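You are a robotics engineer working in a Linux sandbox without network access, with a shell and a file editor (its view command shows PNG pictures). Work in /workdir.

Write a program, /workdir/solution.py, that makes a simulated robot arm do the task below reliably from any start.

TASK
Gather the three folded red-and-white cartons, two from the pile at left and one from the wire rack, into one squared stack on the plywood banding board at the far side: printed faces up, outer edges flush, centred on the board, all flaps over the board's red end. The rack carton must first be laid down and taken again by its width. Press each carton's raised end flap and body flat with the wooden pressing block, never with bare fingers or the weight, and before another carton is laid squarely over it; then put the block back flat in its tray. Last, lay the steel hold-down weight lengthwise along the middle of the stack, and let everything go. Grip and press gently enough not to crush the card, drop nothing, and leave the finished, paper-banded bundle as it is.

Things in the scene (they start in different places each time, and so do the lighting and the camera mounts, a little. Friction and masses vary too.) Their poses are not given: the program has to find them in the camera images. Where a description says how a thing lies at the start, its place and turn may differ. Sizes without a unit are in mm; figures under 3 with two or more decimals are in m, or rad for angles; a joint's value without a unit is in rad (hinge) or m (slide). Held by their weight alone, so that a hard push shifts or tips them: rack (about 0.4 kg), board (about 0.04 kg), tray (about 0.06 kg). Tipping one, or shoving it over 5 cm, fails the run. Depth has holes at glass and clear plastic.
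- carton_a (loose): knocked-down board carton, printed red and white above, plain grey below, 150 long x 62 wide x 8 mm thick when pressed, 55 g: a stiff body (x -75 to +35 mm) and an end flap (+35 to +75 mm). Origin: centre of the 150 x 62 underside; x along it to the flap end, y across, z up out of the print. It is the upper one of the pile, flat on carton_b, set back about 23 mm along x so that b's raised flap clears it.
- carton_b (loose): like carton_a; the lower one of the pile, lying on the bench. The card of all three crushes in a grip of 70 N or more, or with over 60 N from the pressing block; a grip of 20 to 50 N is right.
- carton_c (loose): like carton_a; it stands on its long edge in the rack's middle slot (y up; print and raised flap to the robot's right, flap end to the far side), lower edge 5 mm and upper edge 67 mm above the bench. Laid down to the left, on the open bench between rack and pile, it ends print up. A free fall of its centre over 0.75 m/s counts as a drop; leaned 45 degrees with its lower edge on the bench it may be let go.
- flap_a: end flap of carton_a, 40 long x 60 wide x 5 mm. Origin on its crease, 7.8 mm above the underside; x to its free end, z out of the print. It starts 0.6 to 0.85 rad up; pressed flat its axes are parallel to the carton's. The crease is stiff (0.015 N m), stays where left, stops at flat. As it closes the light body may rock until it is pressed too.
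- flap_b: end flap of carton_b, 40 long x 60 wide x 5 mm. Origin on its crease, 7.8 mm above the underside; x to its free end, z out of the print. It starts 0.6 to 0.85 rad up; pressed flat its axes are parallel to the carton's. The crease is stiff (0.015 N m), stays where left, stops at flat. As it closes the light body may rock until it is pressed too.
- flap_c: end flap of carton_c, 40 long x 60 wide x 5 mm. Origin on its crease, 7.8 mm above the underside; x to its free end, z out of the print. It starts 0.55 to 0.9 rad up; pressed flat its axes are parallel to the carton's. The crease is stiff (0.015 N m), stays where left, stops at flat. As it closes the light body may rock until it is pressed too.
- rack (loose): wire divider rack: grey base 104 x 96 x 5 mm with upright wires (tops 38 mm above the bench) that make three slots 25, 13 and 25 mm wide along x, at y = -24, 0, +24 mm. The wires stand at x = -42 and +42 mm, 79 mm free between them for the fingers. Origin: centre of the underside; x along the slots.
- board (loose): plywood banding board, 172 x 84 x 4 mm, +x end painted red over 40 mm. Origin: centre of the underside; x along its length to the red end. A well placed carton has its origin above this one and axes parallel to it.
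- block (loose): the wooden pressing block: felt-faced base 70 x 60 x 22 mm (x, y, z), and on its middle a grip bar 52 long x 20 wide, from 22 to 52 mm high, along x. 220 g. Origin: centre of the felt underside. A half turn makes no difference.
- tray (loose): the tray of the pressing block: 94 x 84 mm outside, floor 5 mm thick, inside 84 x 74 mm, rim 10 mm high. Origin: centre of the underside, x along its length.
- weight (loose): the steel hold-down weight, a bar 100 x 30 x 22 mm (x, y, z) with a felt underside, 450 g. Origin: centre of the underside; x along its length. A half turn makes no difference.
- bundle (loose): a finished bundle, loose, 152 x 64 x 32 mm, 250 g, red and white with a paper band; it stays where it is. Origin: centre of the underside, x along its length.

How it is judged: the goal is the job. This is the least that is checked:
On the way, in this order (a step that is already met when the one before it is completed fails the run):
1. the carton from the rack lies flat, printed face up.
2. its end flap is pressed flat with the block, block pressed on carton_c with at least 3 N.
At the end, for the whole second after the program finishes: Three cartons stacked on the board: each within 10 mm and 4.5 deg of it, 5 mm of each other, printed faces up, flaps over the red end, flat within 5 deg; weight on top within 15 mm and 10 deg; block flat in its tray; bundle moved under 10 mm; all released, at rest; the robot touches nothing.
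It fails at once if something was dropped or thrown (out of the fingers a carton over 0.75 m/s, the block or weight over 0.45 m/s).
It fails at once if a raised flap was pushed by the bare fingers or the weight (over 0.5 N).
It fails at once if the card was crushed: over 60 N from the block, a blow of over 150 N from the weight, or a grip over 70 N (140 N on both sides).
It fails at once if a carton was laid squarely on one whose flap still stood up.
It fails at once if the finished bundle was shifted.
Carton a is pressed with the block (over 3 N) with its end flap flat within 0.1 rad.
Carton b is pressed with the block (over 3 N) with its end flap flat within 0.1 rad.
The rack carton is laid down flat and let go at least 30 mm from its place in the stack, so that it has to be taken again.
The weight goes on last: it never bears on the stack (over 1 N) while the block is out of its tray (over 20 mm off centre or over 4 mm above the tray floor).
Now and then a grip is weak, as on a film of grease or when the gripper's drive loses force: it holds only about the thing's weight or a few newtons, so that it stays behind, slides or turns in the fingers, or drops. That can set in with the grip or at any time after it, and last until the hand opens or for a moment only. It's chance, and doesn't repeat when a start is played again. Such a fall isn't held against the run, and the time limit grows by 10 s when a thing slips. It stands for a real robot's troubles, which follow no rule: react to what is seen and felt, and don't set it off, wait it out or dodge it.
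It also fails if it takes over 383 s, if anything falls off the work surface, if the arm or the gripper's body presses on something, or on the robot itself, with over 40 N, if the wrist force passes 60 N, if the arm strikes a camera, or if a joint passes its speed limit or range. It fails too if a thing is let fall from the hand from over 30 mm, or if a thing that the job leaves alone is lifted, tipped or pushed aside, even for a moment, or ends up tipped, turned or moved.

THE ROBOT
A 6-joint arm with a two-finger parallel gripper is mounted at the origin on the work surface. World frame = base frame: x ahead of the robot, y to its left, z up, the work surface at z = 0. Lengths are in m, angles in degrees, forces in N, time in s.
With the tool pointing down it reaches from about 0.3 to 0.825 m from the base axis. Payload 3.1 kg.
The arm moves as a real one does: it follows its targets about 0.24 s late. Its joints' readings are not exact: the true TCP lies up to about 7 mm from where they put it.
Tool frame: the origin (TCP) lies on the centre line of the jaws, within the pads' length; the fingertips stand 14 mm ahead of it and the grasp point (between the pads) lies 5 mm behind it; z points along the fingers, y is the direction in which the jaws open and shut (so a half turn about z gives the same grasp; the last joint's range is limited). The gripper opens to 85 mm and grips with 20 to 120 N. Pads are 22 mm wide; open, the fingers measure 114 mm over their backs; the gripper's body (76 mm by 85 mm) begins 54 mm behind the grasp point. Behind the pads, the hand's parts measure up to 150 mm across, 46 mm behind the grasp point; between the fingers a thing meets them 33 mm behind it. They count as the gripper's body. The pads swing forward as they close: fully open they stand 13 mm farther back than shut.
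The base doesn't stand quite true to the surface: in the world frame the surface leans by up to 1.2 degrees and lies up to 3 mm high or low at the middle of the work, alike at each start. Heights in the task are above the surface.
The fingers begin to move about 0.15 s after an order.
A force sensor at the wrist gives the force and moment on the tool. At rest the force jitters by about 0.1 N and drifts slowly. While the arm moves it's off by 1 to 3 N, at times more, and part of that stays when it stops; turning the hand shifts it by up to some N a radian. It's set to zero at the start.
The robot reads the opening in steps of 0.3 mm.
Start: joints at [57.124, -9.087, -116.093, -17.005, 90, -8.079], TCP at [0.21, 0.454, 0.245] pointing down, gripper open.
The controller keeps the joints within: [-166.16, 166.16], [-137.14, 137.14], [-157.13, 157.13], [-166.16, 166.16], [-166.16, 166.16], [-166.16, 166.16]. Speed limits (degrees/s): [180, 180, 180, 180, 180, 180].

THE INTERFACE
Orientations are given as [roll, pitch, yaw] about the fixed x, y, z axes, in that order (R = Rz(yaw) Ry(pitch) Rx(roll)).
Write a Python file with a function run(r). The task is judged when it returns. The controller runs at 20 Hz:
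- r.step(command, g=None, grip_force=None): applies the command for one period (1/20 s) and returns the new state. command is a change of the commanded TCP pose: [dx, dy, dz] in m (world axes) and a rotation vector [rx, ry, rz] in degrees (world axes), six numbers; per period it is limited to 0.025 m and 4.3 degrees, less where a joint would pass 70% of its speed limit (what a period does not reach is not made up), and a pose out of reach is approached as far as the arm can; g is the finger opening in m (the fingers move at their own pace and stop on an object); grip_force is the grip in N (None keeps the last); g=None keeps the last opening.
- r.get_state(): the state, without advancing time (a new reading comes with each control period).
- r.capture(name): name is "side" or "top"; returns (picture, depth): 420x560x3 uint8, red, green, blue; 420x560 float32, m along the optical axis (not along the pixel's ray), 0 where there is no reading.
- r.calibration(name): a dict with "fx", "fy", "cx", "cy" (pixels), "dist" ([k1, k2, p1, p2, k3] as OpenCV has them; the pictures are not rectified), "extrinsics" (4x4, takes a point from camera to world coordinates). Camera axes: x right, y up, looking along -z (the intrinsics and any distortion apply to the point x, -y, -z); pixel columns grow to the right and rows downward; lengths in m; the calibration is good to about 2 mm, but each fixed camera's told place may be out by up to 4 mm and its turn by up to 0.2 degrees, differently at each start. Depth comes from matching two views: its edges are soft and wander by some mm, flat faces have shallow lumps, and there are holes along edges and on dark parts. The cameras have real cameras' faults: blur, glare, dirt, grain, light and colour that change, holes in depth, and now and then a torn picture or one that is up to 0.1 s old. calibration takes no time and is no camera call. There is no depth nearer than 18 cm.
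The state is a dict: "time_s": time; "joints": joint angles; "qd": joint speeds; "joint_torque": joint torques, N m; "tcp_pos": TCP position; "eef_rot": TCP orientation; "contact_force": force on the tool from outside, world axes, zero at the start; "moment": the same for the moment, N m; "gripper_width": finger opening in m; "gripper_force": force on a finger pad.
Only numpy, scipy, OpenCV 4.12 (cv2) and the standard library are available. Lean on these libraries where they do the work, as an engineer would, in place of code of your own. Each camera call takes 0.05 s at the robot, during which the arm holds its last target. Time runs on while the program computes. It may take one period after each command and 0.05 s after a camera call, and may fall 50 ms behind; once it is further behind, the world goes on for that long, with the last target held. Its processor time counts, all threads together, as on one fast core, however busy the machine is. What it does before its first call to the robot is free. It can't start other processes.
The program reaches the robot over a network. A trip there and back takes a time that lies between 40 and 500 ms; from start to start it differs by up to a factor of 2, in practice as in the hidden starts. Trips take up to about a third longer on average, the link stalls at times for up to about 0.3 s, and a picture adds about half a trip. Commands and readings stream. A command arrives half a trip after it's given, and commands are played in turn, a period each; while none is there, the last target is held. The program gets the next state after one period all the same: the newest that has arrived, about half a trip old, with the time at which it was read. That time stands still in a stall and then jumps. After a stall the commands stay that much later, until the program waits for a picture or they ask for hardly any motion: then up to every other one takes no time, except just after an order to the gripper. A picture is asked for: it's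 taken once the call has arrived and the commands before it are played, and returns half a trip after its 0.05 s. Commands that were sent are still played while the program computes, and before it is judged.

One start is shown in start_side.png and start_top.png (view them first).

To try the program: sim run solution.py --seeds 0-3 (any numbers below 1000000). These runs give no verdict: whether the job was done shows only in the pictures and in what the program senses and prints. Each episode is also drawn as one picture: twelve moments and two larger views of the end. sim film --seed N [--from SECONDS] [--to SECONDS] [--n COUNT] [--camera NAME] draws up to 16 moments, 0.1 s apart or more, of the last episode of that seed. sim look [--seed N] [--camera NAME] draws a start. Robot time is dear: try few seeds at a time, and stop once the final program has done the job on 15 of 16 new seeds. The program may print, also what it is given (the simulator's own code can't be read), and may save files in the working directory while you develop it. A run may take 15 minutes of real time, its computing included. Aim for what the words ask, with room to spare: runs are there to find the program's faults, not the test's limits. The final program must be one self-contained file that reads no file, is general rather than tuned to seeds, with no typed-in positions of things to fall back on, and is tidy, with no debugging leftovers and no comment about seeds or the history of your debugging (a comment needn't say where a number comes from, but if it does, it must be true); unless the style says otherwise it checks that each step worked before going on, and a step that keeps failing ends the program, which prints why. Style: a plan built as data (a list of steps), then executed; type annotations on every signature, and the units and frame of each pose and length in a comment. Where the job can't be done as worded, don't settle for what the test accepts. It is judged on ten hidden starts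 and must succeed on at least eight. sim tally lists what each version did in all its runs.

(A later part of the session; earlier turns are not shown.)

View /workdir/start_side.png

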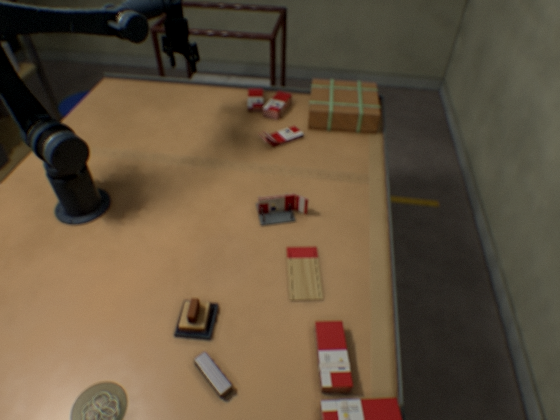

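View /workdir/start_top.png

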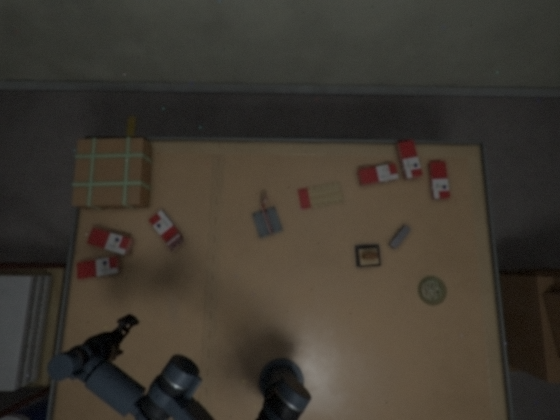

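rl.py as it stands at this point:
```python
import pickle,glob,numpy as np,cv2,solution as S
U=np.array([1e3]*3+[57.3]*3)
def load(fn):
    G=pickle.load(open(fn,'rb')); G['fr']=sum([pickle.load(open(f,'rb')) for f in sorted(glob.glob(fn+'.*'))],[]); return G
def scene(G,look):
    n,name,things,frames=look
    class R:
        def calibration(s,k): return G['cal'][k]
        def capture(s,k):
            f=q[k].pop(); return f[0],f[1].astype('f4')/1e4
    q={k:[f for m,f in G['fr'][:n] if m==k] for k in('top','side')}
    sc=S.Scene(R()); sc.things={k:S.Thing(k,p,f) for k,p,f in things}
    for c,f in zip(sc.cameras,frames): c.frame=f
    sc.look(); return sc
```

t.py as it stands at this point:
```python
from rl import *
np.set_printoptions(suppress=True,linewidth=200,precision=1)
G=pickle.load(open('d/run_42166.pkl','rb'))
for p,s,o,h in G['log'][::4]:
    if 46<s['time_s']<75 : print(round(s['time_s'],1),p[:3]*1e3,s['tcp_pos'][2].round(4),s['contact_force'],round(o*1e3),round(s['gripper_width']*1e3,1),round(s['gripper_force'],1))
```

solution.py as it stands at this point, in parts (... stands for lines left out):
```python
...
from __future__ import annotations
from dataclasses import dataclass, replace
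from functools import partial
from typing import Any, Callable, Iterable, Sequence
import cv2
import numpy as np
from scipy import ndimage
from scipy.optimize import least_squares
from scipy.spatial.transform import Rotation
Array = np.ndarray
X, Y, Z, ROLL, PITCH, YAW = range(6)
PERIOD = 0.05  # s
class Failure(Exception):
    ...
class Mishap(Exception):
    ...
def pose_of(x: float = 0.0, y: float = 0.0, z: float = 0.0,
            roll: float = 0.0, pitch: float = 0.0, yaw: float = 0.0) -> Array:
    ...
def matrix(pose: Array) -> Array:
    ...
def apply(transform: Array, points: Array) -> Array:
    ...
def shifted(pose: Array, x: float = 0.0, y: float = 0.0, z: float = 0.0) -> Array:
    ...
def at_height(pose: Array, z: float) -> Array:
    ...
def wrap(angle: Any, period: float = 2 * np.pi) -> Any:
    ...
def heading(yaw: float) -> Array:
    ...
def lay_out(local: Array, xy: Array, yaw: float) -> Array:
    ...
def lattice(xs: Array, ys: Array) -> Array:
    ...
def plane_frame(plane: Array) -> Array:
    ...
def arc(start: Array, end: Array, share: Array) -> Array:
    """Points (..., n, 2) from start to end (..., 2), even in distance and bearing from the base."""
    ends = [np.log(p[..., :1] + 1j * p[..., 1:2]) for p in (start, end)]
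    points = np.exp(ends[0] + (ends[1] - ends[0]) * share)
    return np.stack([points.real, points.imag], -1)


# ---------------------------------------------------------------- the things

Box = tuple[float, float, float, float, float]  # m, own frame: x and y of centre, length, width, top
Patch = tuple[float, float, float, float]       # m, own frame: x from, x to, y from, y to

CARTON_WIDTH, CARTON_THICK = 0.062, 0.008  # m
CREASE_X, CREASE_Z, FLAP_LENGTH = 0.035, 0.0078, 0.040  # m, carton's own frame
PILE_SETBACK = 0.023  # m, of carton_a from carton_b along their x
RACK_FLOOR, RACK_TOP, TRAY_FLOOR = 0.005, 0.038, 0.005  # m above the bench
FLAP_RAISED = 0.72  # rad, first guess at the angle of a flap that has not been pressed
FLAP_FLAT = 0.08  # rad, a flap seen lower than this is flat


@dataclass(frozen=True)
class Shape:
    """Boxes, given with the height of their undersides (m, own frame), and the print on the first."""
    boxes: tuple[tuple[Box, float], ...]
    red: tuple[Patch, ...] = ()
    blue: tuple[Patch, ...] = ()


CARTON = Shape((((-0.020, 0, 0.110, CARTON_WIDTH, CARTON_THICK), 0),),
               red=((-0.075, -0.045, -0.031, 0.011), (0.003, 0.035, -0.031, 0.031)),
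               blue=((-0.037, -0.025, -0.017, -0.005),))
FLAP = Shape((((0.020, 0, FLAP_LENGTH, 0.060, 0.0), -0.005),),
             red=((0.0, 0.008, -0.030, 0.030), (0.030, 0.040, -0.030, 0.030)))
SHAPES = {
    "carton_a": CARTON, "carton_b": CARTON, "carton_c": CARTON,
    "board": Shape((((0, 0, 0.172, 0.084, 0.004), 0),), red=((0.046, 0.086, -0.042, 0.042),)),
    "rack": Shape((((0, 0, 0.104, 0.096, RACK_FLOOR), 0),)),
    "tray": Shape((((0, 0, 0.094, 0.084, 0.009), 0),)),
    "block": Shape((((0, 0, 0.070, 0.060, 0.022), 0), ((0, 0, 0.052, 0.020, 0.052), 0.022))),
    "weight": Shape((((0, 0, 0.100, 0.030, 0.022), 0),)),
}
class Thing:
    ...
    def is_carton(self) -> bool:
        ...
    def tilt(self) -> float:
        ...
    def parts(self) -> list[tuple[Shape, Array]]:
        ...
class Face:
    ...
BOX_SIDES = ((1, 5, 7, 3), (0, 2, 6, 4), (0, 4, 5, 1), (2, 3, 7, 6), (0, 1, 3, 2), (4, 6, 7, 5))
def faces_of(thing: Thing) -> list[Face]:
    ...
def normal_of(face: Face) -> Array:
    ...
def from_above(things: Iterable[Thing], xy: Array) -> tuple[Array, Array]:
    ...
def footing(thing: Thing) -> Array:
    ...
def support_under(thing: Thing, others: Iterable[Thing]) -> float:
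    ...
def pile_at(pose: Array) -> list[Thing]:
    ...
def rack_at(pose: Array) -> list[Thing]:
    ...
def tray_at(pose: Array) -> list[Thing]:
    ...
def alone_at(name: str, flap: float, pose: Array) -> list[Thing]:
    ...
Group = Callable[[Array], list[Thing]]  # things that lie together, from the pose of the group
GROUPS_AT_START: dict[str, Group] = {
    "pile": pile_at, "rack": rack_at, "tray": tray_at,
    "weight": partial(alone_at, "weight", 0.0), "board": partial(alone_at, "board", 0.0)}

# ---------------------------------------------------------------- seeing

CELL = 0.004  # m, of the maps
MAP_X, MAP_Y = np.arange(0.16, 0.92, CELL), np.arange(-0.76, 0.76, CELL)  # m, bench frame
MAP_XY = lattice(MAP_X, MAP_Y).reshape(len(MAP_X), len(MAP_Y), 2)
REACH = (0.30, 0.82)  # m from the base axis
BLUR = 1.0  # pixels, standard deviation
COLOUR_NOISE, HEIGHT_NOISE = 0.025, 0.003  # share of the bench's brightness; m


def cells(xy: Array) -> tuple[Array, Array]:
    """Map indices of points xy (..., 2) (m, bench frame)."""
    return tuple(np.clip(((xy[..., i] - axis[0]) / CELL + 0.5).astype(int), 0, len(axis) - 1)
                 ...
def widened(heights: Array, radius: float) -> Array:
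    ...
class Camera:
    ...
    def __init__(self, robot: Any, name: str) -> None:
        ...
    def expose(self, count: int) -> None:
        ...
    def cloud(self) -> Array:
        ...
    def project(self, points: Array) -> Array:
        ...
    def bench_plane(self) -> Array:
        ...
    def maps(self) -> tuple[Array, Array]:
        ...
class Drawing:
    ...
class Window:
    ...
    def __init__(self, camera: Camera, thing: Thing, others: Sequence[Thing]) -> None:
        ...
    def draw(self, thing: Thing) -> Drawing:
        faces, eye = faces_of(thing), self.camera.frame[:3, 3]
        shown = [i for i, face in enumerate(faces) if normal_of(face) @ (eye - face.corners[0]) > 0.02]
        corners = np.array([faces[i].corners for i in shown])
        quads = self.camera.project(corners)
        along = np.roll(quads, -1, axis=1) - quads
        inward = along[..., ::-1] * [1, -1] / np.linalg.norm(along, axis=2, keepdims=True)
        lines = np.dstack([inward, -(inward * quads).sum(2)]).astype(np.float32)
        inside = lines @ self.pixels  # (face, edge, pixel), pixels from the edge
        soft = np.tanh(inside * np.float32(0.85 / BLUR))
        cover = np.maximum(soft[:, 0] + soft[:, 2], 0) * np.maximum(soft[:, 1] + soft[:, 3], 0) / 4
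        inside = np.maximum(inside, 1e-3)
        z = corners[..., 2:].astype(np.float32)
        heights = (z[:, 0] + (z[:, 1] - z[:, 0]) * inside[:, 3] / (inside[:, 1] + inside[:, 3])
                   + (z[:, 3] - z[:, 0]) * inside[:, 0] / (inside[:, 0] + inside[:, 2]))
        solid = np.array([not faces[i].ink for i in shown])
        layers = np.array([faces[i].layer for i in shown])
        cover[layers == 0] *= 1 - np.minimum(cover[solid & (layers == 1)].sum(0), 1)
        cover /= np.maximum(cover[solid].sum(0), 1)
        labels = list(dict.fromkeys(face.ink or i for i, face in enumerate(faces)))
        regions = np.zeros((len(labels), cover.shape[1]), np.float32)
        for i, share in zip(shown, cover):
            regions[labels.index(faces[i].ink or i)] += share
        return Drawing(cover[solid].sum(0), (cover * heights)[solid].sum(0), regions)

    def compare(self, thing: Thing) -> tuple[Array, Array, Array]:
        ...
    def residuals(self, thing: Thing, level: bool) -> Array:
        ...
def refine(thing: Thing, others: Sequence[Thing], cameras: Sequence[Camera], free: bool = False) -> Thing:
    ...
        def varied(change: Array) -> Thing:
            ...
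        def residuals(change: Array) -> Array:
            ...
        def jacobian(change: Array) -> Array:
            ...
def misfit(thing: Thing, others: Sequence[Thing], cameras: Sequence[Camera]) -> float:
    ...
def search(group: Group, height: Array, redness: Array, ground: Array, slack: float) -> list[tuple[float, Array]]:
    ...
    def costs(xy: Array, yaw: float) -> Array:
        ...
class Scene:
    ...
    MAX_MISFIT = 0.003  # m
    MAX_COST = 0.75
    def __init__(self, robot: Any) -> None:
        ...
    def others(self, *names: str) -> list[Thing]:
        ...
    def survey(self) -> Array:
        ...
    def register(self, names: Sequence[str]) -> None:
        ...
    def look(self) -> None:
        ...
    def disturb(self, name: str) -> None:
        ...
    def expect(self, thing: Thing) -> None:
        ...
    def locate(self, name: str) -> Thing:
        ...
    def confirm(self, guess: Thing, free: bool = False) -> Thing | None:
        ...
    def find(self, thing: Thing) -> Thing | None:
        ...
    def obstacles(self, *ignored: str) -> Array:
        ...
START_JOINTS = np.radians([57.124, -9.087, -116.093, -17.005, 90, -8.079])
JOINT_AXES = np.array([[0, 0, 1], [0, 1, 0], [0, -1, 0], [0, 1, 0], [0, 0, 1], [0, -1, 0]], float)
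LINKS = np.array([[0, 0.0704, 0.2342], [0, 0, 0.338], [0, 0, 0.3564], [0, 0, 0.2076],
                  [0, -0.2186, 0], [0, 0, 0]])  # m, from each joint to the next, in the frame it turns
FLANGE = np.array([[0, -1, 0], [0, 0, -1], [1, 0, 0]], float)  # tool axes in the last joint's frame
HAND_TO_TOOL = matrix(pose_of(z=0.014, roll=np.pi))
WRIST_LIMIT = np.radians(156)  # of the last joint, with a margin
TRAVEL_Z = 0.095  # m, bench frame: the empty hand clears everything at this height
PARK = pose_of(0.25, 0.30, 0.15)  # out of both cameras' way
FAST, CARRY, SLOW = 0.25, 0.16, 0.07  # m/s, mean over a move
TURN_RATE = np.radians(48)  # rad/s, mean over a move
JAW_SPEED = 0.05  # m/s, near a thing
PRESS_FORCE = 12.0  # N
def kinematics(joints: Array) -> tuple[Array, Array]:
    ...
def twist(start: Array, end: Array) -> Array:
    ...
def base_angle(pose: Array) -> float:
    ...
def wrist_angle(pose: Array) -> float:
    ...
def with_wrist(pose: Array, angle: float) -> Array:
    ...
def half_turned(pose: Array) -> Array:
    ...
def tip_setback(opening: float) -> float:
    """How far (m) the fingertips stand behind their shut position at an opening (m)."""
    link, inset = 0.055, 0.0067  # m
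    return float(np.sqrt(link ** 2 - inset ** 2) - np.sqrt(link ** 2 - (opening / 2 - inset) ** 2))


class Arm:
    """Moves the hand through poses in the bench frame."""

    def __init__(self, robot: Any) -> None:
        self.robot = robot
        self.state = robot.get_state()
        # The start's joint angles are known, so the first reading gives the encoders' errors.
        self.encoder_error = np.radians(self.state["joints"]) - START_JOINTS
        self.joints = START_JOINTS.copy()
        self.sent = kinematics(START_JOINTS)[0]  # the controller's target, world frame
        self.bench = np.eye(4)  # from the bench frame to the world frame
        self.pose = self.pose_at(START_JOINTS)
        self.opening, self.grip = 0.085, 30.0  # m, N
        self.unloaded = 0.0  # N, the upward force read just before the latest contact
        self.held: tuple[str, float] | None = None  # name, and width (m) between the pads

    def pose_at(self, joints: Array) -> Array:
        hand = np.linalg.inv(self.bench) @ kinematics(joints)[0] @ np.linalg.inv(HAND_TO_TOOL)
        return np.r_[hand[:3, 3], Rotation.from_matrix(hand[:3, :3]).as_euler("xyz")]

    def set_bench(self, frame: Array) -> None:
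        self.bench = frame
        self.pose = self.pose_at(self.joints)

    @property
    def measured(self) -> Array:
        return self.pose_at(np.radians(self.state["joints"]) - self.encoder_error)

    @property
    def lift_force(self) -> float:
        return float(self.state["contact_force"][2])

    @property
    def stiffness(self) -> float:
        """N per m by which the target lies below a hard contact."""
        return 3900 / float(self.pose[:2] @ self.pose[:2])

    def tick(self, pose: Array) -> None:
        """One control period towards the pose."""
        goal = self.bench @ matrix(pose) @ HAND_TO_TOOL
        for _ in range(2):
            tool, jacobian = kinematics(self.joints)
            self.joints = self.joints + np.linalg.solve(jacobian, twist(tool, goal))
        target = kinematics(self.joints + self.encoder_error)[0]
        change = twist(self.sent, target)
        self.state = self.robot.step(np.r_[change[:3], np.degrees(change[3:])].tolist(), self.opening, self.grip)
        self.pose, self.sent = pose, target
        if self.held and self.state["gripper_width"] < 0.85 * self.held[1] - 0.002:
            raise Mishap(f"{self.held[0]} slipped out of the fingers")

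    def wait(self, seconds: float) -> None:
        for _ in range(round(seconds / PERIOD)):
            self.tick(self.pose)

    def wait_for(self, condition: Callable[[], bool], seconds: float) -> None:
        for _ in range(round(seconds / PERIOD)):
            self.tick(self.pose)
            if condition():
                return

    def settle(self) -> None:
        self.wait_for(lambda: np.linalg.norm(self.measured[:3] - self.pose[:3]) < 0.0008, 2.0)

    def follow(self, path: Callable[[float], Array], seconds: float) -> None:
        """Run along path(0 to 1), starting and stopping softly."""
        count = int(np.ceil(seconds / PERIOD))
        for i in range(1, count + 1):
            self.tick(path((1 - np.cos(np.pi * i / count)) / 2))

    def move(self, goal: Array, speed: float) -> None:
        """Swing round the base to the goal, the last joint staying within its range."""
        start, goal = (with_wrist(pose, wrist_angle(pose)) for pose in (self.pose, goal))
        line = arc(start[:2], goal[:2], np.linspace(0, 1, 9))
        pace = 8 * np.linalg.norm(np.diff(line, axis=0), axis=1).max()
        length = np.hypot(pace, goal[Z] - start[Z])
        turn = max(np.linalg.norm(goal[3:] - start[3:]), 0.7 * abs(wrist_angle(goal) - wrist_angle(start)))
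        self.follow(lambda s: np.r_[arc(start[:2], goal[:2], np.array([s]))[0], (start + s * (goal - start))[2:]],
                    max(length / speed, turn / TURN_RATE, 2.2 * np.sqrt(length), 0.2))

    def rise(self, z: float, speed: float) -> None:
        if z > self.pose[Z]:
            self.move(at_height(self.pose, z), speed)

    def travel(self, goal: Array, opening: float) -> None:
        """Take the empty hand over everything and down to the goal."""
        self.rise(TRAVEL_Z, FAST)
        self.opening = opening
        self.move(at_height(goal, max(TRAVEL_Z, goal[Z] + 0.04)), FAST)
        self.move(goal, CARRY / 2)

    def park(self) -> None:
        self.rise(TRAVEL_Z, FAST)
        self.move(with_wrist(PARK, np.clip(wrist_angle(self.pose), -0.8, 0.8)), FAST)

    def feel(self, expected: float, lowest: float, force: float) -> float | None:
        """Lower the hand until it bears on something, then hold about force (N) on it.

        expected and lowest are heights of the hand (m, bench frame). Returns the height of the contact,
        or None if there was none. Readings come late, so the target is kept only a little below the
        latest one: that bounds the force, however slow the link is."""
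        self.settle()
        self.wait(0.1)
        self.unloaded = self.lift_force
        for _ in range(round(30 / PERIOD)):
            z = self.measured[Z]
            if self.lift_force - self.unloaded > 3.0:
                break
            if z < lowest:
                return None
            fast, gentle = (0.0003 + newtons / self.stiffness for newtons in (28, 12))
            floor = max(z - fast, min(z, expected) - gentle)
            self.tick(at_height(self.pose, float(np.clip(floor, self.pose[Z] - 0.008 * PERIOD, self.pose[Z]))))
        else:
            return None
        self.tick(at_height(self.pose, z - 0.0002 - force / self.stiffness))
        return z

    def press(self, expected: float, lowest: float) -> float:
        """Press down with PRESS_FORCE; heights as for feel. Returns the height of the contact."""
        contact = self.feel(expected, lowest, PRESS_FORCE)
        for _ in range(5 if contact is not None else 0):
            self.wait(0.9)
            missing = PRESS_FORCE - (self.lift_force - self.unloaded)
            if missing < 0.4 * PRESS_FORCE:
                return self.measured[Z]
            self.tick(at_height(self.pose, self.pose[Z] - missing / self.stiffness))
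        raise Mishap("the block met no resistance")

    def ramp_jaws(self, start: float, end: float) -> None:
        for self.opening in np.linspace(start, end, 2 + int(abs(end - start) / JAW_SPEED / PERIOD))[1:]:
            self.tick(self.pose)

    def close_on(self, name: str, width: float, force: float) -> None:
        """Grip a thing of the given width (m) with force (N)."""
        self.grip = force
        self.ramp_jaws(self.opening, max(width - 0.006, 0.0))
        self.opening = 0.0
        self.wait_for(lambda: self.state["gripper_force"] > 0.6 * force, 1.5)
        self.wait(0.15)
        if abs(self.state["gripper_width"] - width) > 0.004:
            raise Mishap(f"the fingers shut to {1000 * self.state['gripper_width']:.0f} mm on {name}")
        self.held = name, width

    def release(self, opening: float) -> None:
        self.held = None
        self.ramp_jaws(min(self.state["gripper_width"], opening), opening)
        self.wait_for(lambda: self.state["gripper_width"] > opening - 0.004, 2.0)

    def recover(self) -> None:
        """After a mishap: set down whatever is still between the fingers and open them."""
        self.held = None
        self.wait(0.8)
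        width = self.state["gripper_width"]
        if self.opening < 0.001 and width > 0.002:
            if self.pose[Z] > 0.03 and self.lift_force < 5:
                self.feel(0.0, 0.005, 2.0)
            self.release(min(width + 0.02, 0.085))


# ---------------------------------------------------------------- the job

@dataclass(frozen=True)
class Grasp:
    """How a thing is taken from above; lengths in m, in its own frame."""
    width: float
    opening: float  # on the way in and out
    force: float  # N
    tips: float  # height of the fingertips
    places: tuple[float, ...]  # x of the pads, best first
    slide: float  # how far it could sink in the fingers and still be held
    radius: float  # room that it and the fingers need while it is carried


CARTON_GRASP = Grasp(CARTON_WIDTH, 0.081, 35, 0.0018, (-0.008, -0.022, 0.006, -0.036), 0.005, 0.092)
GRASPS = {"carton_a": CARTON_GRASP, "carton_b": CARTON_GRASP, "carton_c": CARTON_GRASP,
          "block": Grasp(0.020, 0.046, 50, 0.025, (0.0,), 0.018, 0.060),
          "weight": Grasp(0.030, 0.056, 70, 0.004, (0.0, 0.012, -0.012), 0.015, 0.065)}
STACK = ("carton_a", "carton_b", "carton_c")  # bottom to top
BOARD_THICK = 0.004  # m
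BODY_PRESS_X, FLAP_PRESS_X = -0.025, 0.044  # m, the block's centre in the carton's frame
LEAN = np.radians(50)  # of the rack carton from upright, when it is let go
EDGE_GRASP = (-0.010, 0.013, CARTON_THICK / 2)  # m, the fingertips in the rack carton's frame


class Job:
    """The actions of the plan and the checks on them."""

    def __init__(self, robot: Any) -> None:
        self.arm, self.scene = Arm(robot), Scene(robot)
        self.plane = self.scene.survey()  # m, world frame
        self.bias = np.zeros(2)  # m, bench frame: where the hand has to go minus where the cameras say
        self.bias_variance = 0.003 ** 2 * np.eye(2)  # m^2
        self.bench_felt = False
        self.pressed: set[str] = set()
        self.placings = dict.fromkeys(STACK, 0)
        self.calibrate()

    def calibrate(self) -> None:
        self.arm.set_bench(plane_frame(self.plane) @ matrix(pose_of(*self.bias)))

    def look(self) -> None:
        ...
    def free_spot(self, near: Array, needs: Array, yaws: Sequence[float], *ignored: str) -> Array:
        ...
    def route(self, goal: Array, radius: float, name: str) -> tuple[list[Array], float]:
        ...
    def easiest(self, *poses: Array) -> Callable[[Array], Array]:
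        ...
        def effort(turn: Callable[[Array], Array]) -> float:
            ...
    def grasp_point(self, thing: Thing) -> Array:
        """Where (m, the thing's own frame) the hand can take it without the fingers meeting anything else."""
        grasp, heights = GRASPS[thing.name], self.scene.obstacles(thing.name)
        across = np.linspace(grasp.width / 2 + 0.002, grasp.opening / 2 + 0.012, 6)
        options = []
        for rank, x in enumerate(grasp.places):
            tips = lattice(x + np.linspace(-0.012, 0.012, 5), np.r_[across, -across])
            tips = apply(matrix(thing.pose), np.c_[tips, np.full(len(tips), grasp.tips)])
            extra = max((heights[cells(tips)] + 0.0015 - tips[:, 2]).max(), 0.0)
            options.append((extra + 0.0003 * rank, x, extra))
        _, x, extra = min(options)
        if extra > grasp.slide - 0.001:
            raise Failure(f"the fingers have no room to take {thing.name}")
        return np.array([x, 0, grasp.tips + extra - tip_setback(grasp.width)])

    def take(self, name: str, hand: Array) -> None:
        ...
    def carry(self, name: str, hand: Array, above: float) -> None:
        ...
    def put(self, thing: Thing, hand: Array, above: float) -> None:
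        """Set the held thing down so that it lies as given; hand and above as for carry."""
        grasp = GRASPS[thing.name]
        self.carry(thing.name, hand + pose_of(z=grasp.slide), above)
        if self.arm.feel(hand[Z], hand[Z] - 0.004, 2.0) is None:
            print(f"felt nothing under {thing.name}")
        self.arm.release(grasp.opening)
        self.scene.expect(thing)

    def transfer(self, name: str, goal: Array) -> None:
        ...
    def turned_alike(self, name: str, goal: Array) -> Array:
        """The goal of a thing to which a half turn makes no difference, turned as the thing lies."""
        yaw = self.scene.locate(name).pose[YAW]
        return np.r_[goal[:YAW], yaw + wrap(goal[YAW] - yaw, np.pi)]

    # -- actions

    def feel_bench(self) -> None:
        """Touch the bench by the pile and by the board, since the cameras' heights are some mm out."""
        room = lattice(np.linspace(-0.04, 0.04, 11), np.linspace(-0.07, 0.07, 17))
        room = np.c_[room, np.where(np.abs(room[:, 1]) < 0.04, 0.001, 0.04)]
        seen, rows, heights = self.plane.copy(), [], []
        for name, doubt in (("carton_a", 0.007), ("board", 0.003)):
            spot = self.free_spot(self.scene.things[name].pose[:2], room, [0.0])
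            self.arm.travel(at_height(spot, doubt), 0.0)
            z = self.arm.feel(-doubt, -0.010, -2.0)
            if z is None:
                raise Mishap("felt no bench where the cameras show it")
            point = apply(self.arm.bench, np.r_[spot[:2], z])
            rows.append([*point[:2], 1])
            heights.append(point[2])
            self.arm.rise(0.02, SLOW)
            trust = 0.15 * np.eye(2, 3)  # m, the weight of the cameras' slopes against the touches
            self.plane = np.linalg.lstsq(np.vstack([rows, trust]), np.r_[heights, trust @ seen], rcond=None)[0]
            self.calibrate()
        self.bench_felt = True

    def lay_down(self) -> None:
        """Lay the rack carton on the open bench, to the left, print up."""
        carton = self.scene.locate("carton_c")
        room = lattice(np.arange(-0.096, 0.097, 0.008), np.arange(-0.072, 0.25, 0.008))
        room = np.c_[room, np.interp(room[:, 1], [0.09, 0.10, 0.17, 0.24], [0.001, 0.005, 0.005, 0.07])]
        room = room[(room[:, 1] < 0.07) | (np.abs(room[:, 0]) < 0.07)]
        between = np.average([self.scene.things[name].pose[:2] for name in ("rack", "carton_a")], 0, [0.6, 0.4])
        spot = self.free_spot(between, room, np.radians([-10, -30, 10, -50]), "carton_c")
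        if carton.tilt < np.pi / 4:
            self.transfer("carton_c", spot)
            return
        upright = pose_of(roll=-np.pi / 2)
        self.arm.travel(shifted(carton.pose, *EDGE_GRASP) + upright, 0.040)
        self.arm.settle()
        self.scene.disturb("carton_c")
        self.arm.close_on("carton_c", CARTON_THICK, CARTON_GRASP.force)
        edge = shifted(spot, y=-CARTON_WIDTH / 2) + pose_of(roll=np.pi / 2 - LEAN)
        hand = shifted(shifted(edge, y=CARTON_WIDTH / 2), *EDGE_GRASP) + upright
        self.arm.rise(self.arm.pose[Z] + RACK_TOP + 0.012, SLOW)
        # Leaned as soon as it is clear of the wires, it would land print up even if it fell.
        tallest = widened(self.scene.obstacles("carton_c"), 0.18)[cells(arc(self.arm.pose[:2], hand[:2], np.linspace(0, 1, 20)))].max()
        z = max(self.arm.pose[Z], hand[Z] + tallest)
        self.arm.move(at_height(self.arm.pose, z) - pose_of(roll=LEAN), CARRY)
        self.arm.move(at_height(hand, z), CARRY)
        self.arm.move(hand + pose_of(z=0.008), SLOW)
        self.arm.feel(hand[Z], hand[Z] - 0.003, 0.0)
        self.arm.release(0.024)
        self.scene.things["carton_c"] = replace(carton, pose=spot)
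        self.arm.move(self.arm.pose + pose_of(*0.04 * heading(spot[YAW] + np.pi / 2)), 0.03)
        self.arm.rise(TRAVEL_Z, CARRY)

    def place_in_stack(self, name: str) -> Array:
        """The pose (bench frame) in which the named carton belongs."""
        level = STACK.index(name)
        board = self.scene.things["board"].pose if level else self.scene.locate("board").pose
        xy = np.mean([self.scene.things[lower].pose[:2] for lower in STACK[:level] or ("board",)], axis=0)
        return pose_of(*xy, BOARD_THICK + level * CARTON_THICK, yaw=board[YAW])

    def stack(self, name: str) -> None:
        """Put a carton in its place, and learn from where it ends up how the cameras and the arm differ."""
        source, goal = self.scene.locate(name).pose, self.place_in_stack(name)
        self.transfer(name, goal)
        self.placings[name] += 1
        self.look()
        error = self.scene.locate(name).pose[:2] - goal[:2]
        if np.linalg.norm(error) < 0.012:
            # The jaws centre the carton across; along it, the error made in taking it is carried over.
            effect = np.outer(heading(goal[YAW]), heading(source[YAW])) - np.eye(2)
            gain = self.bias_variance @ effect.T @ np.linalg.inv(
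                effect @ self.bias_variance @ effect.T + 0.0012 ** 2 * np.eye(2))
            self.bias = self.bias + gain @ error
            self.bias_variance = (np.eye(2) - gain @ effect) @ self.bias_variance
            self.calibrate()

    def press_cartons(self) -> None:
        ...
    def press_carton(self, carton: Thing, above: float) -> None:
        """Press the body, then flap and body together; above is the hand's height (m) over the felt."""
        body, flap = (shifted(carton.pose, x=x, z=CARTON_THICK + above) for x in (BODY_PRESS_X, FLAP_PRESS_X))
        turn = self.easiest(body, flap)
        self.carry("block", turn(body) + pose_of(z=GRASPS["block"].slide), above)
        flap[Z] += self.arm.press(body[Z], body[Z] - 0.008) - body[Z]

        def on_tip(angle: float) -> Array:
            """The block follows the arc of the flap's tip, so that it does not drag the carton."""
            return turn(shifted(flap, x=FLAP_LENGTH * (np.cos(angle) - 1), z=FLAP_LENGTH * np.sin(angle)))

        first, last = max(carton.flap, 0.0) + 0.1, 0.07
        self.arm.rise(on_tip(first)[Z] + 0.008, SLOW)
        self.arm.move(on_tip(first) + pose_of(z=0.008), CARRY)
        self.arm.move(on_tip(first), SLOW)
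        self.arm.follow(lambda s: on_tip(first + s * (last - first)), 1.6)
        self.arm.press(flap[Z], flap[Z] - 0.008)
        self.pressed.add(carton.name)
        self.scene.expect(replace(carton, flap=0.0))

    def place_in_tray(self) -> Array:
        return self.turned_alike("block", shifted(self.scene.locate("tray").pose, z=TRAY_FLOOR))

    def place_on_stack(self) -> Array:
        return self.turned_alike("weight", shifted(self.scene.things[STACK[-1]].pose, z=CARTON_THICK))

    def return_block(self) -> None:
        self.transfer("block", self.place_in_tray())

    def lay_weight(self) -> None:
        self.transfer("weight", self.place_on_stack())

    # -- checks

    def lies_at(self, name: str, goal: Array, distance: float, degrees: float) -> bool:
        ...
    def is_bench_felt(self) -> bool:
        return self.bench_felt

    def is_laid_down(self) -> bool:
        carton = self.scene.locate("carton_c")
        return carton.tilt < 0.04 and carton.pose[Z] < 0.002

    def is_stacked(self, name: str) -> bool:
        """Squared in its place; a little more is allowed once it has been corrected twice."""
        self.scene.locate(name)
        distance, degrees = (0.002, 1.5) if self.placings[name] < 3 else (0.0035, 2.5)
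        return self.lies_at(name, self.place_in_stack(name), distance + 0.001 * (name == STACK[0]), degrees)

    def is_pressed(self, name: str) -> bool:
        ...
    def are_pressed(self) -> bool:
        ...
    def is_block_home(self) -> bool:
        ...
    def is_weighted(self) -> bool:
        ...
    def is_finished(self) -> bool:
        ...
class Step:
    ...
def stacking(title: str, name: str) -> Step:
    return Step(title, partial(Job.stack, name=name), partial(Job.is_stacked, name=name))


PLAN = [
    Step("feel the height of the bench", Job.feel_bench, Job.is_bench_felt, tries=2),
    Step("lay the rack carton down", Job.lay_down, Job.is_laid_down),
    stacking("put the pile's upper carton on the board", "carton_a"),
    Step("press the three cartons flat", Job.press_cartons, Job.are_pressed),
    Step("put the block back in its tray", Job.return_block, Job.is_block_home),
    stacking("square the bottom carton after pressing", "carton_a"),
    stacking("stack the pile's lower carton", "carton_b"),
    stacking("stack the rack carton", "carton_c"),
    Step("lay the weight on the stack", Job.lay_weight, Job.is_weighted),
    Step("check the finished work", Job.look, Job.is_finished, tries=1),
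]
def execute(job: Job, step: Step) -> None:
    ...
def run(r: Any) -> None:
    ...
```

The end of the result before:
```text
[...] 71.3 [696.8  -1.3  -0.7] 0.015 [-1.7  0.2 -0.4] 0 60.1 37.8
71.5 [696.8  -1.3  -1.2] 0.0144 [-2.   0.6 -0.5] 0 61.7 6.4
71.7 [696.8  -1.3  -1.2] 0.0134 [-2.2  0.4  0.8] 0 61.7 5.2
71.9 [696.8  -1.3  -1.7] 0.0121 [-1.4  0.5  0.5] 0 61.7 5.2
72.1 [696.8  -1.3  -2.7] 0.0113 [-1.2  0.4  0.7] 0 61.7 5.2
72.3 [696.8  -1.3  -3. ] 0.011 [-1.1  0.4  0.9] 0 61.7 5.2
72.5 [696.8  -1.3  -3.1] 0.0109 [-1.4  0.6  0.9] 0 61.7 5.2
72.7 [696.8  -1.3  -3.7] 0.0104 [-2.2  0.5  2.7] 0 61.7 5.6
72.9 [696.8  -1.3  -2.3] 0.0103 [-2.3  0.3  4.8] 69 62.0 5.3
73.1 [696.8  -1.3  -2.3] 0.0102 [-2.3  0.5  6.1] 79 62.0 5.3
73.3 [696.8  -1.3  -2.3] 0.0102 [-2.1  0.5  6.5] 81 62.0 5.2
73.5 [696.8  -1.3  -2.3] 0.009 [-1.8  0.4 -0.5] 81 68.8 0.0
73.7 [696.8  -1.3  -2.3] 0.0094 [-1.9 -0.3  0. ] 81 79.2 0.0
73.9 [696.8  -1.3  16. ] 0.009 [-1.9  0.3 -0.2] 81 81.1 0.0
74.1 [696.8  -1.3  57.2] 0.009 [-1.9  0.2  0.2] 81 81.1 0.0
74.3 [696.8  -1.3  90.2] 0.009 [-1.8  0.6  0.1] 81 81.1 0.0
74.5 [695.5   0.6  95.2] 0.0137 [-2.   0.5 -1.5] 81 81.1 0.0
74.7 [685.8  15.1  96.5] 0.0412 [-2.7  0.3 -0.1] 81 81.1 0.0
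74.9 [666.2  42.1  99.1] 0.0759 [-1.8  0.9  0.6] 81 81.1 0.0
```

```bash
cd /workdir; cat > ed.py <<'E'
s=open('solution.py').read()
def rep(a,b):
    global s
    assert s.count(a)==1,(a,s.count(a)); s=s.replace(a,b)
def between(a,b,new):
    global s
    i=s.index(a); j=s.index(b,i); s=s[:i]+new+s[j:]
def save(): open('solution.py','w').write(s)
E
python3 - <<'E'
from ed import *
rep("red=((-0.075, -0.045, -0.031, 0.011), (0.003, 0.035, -0.031, 0.031))","red=((-0.075, -0.0462, -0.031, 0.0105), (0.005, 0.035, -0.031, 0.031))")
rep("(-0.037, -0.025, -0.017, -0.005)","(-0.0355, -0.0235, -0.018, -0.006)")
rep("red=((0.0, 0.008, -0.030, 0.030), (0.030, 0.040, -0.030, 0.030))","red=((0.0, 0.0127, -0.030, 0.030), (0.0327, 0.040, -0.030, 0.030))")
rep("BLUR = 1.0  # pixels, standard deviation",'BLUR = {"top": 1.7, "side": 1.2}  # pixels, standard deviation')
rep("0.85 / BLUR)","0.85 / BLUR[self.camera.name])")
rep("FLAP_FLAT = 0.08 ","FLAP_FLAT = 0.09 ")
rep('''        self.wait(0.15)
        if abs(self.state["gripper_width"] - width) > 0.004:
            raise Mishap(f"the fingers shut to {1000 * self.state['gripper_width']:.0f} mm on {name}")
''','''        self.wait(0.15)
        opening, grip = self.state["gripper_width"], self.state["gripper_force"]
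        if abs(opening - width) > 0.005 or grip < 0.5 * force:
            raise Mishap(f"bad grip on {name}: {1000 * opening:.0f} mm, {grip:.0f} N")
''')
between('        self.held = None\n        self.wait(0.8)','\n\n# ----','''        carrying, self.held = self.held is not None, None
        self.wait(0.8)
        width = self.state["gripper_width"]
        if self.opening == 0 and width > 0.002:
            if carrying:
                self.feel(0.0, 0.002, 2.0)
            self.release(min(width + 0.02, 0.085))
''')
rep("    slide: float  # how far it could sink in the fingers and still be held\n",
    "    hover: float  # lift from which it is lowered by feel: were it to fall, the shut fingers would clear it\n"
    "    leeway: float  # how much higher it may be taken if the fingers lack room\n")
rep("0.005, 0.092)","0.013, 0.004, 0.092)")
rep("(0.0,), 0.018, 0.060)","(0.0,), 0.028, 0.015, 0.060)")
rep("0.015, 0.065)","0.020, 0.010, 0.065)")
rep("extra > grasp.slide - 0.001","extra > grasp.leeway")
rep("pose_of(z=grasp.slide)","pose_of(z=grasp.hover)")
rep('''        self.plane = self.scene.survey()  # m, world frame
''','''        self.seen_plane = self.scene.survey()  # the bench as z = plane . (x, y, 1), m, world frame
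        self.plane = self.seen_plane.copy()  # the same, corrected by touch
''')
rep('''        self.arm.set_bench(plane_frame(self.plane) @ matrix(pose_of(*self.bias)))
''','''        """Tell the arm where the bench frame is. Cameras that misjudge the slope are turned by as much,
        which shifts what they see."""
        shift = (self.plane - self.seen_plane)[:2] * np.mean([camera.frame[2, 3] for camera in self.scene.cameras])
        self.arm.set_bench(plane_frame(self.plane) @ matrix(pose_of(*(shift + self.bias))))
''')
between('    def feel_bench(','    def lay_down(','''    def feel_bench(self) -> None:
        """Touch the bench at three free spots, since the cameras' heights are some mm out."""
        room = lattice(np.linspace(-0.04, 0.04, 11), np.linspace(-0.07, 0.07, 17))
        room = np.c_[room, np.where(np.abs(room[:, 1]) < 0.04, 0.001, 0.04)]  # m, around the shut fingers
        rows, heights = [], []
        for near, doubt in PROBES:
            spot = self.free_spot(np.array(near), room, [0.0])
            self.arm.travel(at_height(spot, doubt), 0.0)
            z = self.arm.feel(doubt, -doubt - 0.003, -2.0)
            if z is None:
                raise Mishap("felt no bench where the cameras show it")
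            point = apply(self.arm.bench, np.r_[spot[:2], z])  # m, world frame
            rows.append([*point[:2], 1])
            heights.append(point[2])
            self.arm.rise(0.02, SLOW)
            trust = 0.06 * np.eye(2, 3)  # m, the weight of the cameras' slopes against the touches
            self.plane = np.linalg.lstsq(np.vstack([rows, trust]), np.r_[heights, trust @ self.seen_plane], rcond=None)[0]
            self.calibrate()
        self.bench_felt = True

''')
rep("BOARD_THICK = 0.004  # m\n","""BOARD_THICK = 0.004  # m
# Spread over the arm's reach: about where to touch the bench (xy) and how unsure its height is (m, bench frame).
PROBES = (((0.44, 0.28), 0.007), ((0.70, 0.0), 0.0045), ((0.42, -0.22), 0.004))
""")
between('        """Press the body, then flap and body together','    def place_in_tray','''        """Press the body, then flap and body together; above is the hand's height (m) over the felt.

        A contact at the wrong height means that the block has slid or turned in the fingers."""
        grasp = GRASPS["block"]
        body, flap = (shifted(carton.pose, x=x, z=CARTON_THICK + above) for x in (BODY_PRESS_X, FLAP_PRESS_X))
        turn = self.easiest(body, flap)

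        def on_tip(angle: float) -> Array:
            """The hand's pose on the arc of the flap's tip, along which the block does not drag the carton."""
            return turn(shifted(flap, x=FLAP_LENGTH * (np.cos(angle) - 1), z=FLAP_LENGTH * np.sin(angle)))

        first, last = max(carton.flap, 0.0) + 0.1, 0.07
        for _ in range(2):
            self.carry("block", turn(body) + pose_of(z=grasp.hover), above)
            contact = self.arm.press(body[Z], body[Z] - 0.008)
            if abs(contact - body[Z]) > 0.0015:
                print("the block has shifted in the fingers: taking it afresh")
                self.arm.release(grasp.opening)
                self.arm.move(turn(body), SLOW)
                self.arm.settle()
                self.arm.close_on("block", grasp.width, grasp.force)
                contact = self.arm.press(body[Z], body[Z] - 0.008)
            flap[Z] = contact + (FLAP_PRESS_X - BODY_PRESS_X) * matrix(carton.pose)[2, 0]
            self.arm.rise(on_tip(first)[Z] + 0.008, SLOW)
            self.arm.move(on_tip(first) + pose_of(z=0.008), CARRY)
            self.arm.move(on_tip(first), SLOW)
            self.arm.follow(lambda s: on_tip(first + s * (last - first)), 1.6)
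            contact = self.arm.press(flap[Z], flap[Z] - 0.008)
            self.scene.expect(replace(carton, flap=0.0))
            if abs(contact - flap[Z]) < 0.0015:
                self.pressed.add(carton.name)
                return

''')
rep('''        board = self.scene.things["board"].pose if level else self.scene.locate("board").pose
''','''        under = STACK[level - 1] if level else "board"
        if not level or np.linalg.norm((self.scene.locate(name).pose - self.scene.things[under].pose)[:2]) > 0.03:
            self.scene.locate(under)
        board = self.scene.things["board"].pose
''')
rep("@ self.bias_variance\n","@ self.bias_variance + 0.0006 ** 2 * np.eye(2)\n")
rep('''    def is_stacked(self''','''    def is_on_board(self) -> bool:
        self.scene.locate(STACK[0])
        return self.lies_at(STACK[0], self.place_in_stack(STACK[0]), 0.008, 4)

    def is_stacked(self''')
rep("distance + 0.001 * (name == STACK[0]), degrees","distance + 0.0005 * (name == STACK[0]), degrees")
rep('''    stacking("put the pile's upper carton on the board", "carton_a"),''','''    Step("put the pile's upper carton on the board", partial(Job.stack, name="carton_a"), Job.is_on_board),''')
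rep("square the bottom carton after pressing","square the bottom carton on the board")
save()
E
cat > t.py <<'E'
from rl import *
np.set_printoptions(suppress=True,linewidth=200,precision=1)
for fn in sorted(glob.glob('d/run_*.pkl')):
  G=load(fn); print(fn,{h[0]:(round(s['gripper_width']*1e3,1),round(s['gripper_force'])) for p,s,o,h in G['log'][::50] if h})
  for name in S.STACK:
    out=[]
    for l in G['looks']:
      if l[1]==name:
        sc=scene(G,l); t=S.refine(sc.things[name],sc.others(name),sc.cameras); out.append((round(t.flap,2),round(1e3*S.misfit(t,sc.others(name),sc.cameras),1)))
    print(name,out)
E
OMP_NUM_THREADS=1 python3 t.py;OMP_NUM_THREADS=1 OPENBLAS_NUM_THREADS=1 python3 off.py
```

```text
d/run_41265.pkl {'carton_c': (60.3, 38), 'carton_a': (60.3, 38), 'block': (19.1, 49), 'carton_b': (60.3, 38), 'weight': (28.4, 70)}
carton_a [(0.78, 1.7), (0.84, 0.7), (0.83, 0.7), (0.03, 0.6), (0.02, 0.4)]
carton_b [(0.72, 1.6), (0.03, 1.4), (0.04, 1.5), (0.02, 0.4)]
carton_c [(0.61, 1.2), (0.6, 0.9), (0.02, 1.0), (0.01, 0.9), (0.02, 0.8), (0.03, 0.4), (0.01, 0.5)]
d/run_42166.pkl {'carton_c': (60.3, 38), 'carton_a': (61.7, 5), 'block': (19.1, 49), 'carton_b': (60.6, 29), 'weight': (28.4, 70)}
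carton_a [(0.69, 1.1), (0.83, 0.8), (0.83, 0.9), (0.02, 0.9)]
carton_b [(0.71, 1.4), (0.02, 0.5), (0.03, 0.7)]
carton_c [(0.7, 1.0), (0.7, 0.9), (-0.03, 0.9), (-0.02, 1.0), (0.03, 0.9), (0.02, 0.8)]
d/run_42668.pkl {'carton_c': (7.1, 35), 'carton_a': (60.3, 38), 'block': (19.1, 49)}
carton_a [(0.81, 1.9), (0.92, 0.9), (0.9, 0.8), (0.02, 0.5), (0.03, 0.4), (0.02, 0.5), (0.02, 0.3), (0.02, 0.4)]
carton_b [(0.83, 1.7), (0.02, 1.3), (0.04, 1.1), (0.02, 1.2), (0.03, 1.0)]
carton_c [(0.66, 1.0), (0.64, 0.8), (-0.0, 0.9), (-0.01, 0.8), (0.01, 0.9), (-0.01, 0.6)]
   search [(0.4, [488.0, 304.0, -172.0]), (0.73, [484.0, 324.0, -160.0]), (0.76, [492.0, 284.0, 168.0])]
   search [(0.25, [568.0, 80.0, -4.0]), (0.38, [588.0, 76.0, -8.0]), (0.44, [548.0, 76.0, -176.0])]
   search [(0.15, [528.0, -472.0, 112.0]), (0.53, [532.0, -492.0, 112.0]), (0.62, [524.0, -452.0, -76.0])]
   search [(0.1, [404.0, -372.0, 100.0]), (0.29, [408.0, -392.0, 104.0]), (0.31, [400.0, -352.0, -80.0])]
   search [(0.34, [708.0, 20.0, 92.0]), (0.53, [688.0, 16.0, 76.0]), (0.55, [728.0, 24.0, 104.0])]
time 7.478125776
carton_b  [ 465.   293.5 -170. ] 0.93 side-top [ 3.1 -0.1 -0.1] -0.14 mis 2.0
carton_a  [ 487.   300.6 -169.7] 0.81 side-top [-0.7  0.2  0.5] -0.02 mis 1.7
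rack      [570.3  74.2   0.9] 0.0 side-top [ 3.1 -0.5  0.9] 0.0 mis 1.0
carton_c  [588.5  78.1  -1.8] 0.66 side-top [ 1.7  1.  -0.3] 0.04 mis 1.5
tray      [ 527.7 -478.1  112.3] 0.0 side-top [-1.2 -0.2  0.5] 0.0 mis 1.5
block     [ 527.1 -475.7  112.2] 0.0 side-top [-0.7 -1.4  0.5] 0.0 mis 0.9
weight    [ 402.7 -373.8  100.8] 0.0 side-top [-0.  -0.2 -0.7] 0.0 mis 1.7
board     [708.2  18.1  95.4] 0.0 side-top [0.1 2.2 0.5] 0.0 mis 0.5
   search [(0.35, [440.0, 368.0, 76.0]), (0.72, [420.0, 372.0, 56.0]), (0.73, [460.0, 364.0, 88.0])]
   search [(0.23, [492.0, -132.0, 152.0]), (0.41, [512.0, -144.0, -32.0]), (0.45, [472.0, -120.0, 148.0])]
   search [(0.15, [488.0, -464.0, 76.0]), (0.55, [484.0, -484.0, 80.0]), (0.56, [492.0, -444.0, -96.0])]
   search [(0.11, [588.0, -348.0, 80.0]), (0.33, [592.0, -328.0, -100.0]), (0.33, [584.0, -368.0, 76.0])]
   search [(0.14, [584.0, 40.0, 104.0]), (0.35, [604.0, 44.0, 120.0]), (0.4, [564.0, 36.0, 92.0])]
time 7.6255809700000015
carton_b  [446.6 386.4  73.7] 0.74 side-top [-1.  -8.2 -2.7] 0.18 mis 2.9
carton_a  [443.3 361.8  74.4] 0.71 side-top [ 0.4 -1.9 -0.2] 0.09 mis 1.0
rack      [ 495.7 -132.4  -30.2] 0.0 side-top [-0.5  0.2 -0.1] 0.0 mis 0.6
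carton_c  [ 513.8 -138.6  -30.6] 0.55 side-top [-0.5  0.4 -0.8] -0.05 mis 1.6
tray      [ 490.6 -467.6   79.5] 0.0 side-top [-1.  -0.9 -1.4] 0.0 mis 1.5
block     [ 489.9 -465.2   77.6] 0.0 side-top [-0.1  0.1  0.9] 0.0 mis 1.3
weight    [ 591.3 -347.6   74.3] 0.0 side-top [-0.1  1.1 -0.9] 0.0 mis 0.9
board     [590.1  37.  106.8] 0.0 side-top [-1.4 -0.2 -0.4] 0.0 mis 0.6
   search [(0.33, [532.0, 460.0, -140.0]), (0.67, [536.0, 440.0, -160.0]), (0.79, [512.0, 472.0, -116.0])]
   search [(0.24, [440.0, 0.0, 156.0]), (0.39, [460.0, -4.0, -32.0]), (0.48, [480.0, -16.0, -40.0])]
   search [(0.15, [504.0, -464.0, 104.0]), (0.55, [500.0, -444.0, -76.0]), (0.58, [508.0, -484.0, 108.0])]
   search [(0.07, [372.0, -372.0, -16.0]), (0.29, [352.0, -368.0, -12.0]), (0.3, [392.0, -376.0, 168.0])]
   search [(0.12, [696.0, 8.0, 100.0]), (0.35, [676.0, 12.0, 80.0]), (0.39, [716.0, 12.0, 120.0])]
time 4.342072502000001
carton_b  [ 516.9  440.  -142.6] 0.67 side-top [13.7  8.4 -8.3] 0.89 mis 3.5
carton_a  [ 528.8  455.1 -140.1] 0.7 side-top [ 1.2 -0.6  0.5] -0.01 mis 1.2
rack      [445.6   0.5 -24.1] 0.0 side-top [-0.4 -0.   0.4] 0.0 mis 1.2
carton_c  [463.4  -4.7 -25.3] 0.71 side-top [ 0.8  0.8 -1.3] -0.19 mis 1.1
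tray      [ 503.9 -462.7   99.3] 0.0 side-top [ 0.2 -0.5 -0.9] 0.0 mis 1.4
block     [ 502.1 -458.4   99.1] 0.0 side-top [-0.2  1.3 -0.8] 0.0 mis 1.4
weight    [ 374.2 -371.1  -15.5] 0.0 side-top [ 1.2 -0.3  0.5] 0.0 mis 1.6
board     [695.6   7.3  99.8] 0.0 side-top [-0.8  0.8 -0.3] 0.0 mis 0.5
   search [(0.31, [468.0, 268.0, -176.0]), (0.66, [464.0, 288.0, -164.0]), (0.73, [464.0, 248.0, 168.0])]
   search [(0.28, [452.0, -116.0, 172.0]), (0.45, [476.0, -124.0, -180.0]), (0.48, [432.0, -120.0, -180.0])]
   search [(0.15, [500.0, -300.0, 104.0]), (0.51, [496.0, -280.0, -76.0]), (0.61, [504.0, -320.0, 104.0])]
   search [(0.1, [504.0, -440.0, 16.0]), (0.31, [388.0, 668.0, 100.0]), (0.32, [524.0, -436.0, -168.0])]
   search [(0.17, [712.0, 64.0, 84.0]), (0.37, [708.0, 44.0, 84.0]), (0.38, [692.0, 68.0, 64.0])]
time 4.229979063999998
carton_b  [ 443.8  266.9 -172.6] 0.84 side-top [ 4.6  0.1 -1.1] -0.1 mis 1.5
carton_a  [ 469.1  271.4 -171.8] 0.78 side-top [1.  1.4 0.4] -0.0 mis 1.5
rack      [ 455.  -114.5  -11.1] 0.0 side-top [-0.6 -0.8 -0.2] 0.0 mis 1.4
carton_c  [ 476.6 -115.1  -11.4] 0.62 side-top [-0.6 -0.2 -1.7] -0.09 mis 6.7
tray      [ 497.  -298.   101.9] 0.0 side-top [ 0.5 -1.2 -0.5] 0.0 mis 2.3
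block     [ 498.7 -293.3  102.1] 0.0 side-top [-0.6 -0.8 -0.6] 0.0 mis 1.4
weight    [ 503.6 -437.3   11.6] 0.0 side-top [ 0.3 -0.2 -1. ] 0.0 mis 1.4
board     [712.   63.9  83.5] 0.0 side-top [-0.2  1.4 -0.4] 0.0 mis 0.5
   search [(0.34, [488.0, 360.0, 28.0]), (0.67, [484.0, 380.0, 12.0]), (0.74, [500.0, 340.0, 44.0])]
   search [(0.25, [452.0, 28.0, 156.0]), (0.43, [432.0, 32.0, 156.0]), (0.43, [472.0, 16.0, -24.0])]
   search [(0.14, [556.0, -292.0, 112.0]), (0.55, [552.0, -272.0, -68.0]), (0.62, [560.0, -312.0, 104.0])]
   search [(0.05, [364.0, -228.0, -76.0]), (0.25, [360.0, -208.0, -76.0]), (0.3, [368.0, -248.0, 100.0])]
   search [(0.14, [624.0, 120.0, 76.0]), (0.35, [644.0, 116.0, 92.0]), (0.38, [604.0, 124.0, 60.0])]
time 4.741955119
carton_b  [505.3 367.5  27.8] 0.74 side-top [-1.3  0.9 -0.1] -0.12 mis 2.1
carton_a  [486.1 359.5  29.1] 0.79 side-top [-0.5  0.7  0.3] 0.01 mis 1.6
rack      [449.2  27.1 -24.7] 0.0 side-top [ 0.2  0.4 -0.6] 0.0 mis 1.1
carton_c  [470.3  21.8 -24.7] 0.6 side-top [1.  2.1 0.1] 0.01 mis 1.5
tray      [ 555.6 -293.3  112. ] 0.0 side-top [-1.1 -4.   0.5] 0.0 mis 1.3
block     [ 555.4 -292.3  111.8] 0.0 side-top [-0.6 -2.1  0.5] 0.0 mis 0.9
weight    [ 364.9 -227.5  -74.7] 0.0 side-top [-0.3 -2.6  0.5] 0.0 mis 1.7
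board     [626.  118.2  77.8] 0.0 side-top [0.2 0.3 0.6] 0.0 mis 0.6
   search [(0.4, [476.0, 436.0, 168.0]), (0.72, [472.0, 416.0, 144.0]), (0.74, [480.0, 456.0, -180.0])]
   search [(0.3, [460.0, -36.0, 156.0]), (0.45, [440.0, -24.0, 156.0]), (0.5, [480.0, -40.0, 156.0])]
   search [(0.11, [560.0, -296.0, 108.0]), (0.49, [556.0, -276.0, -68.0]), (0.58, [564.0, -316.0, 104.0])]
   search [(0.1, [520.0, -416.0, -8.0]), (0.29, [500.0, -412.0, -12.0]), (0.3, [540.0, -420.0, 168.0])]
   search [(0.13, [640.0, 32.0, 72.0]), (0.34, [624.0, 48.0, 56.0]), (0.38, [660.0, 36.0, 92.0])]
time 6.083381379000002
carton_b  [454.7 431.6 169.8] 0.72 side-top [ 3.1 -1.9 -0.5] 0.0 mis 1.3
carton_a  [478.5 429.7 168.6] 0.72 side-top [ 0.4 -0.8  0.9] 0.06 mis 1.1
rack      [458.  -33.3 -23.3] 0.0 side-top [-1.8 -3.8  1.7] 0.0 mis 0.4
carton_c  [473.5 -38.2 -26.1] 0.73 side-top [ 1.2 -1.3 -1.7] -0.16 mis 1.9
tray      [ 557.4 -296.7  108.1] 0.0 side-top [-0.7  1.8 -0.1] 0.0 mis 2.5
block     [ 558.9 -295.   109.8] 0.0 side-top [-1.  -0.1  1.3] 0.0 mis 1.2
weight    [ 522.7 -413.2  -11.9] 0.0 side-top [ 0.8  3.4 -0.1] 0.0 mis 2.8
board     [641.1  31.5  76.1] 0.0 side-top [0.2 0.9 0.7] 0.0 mis 0.7
```

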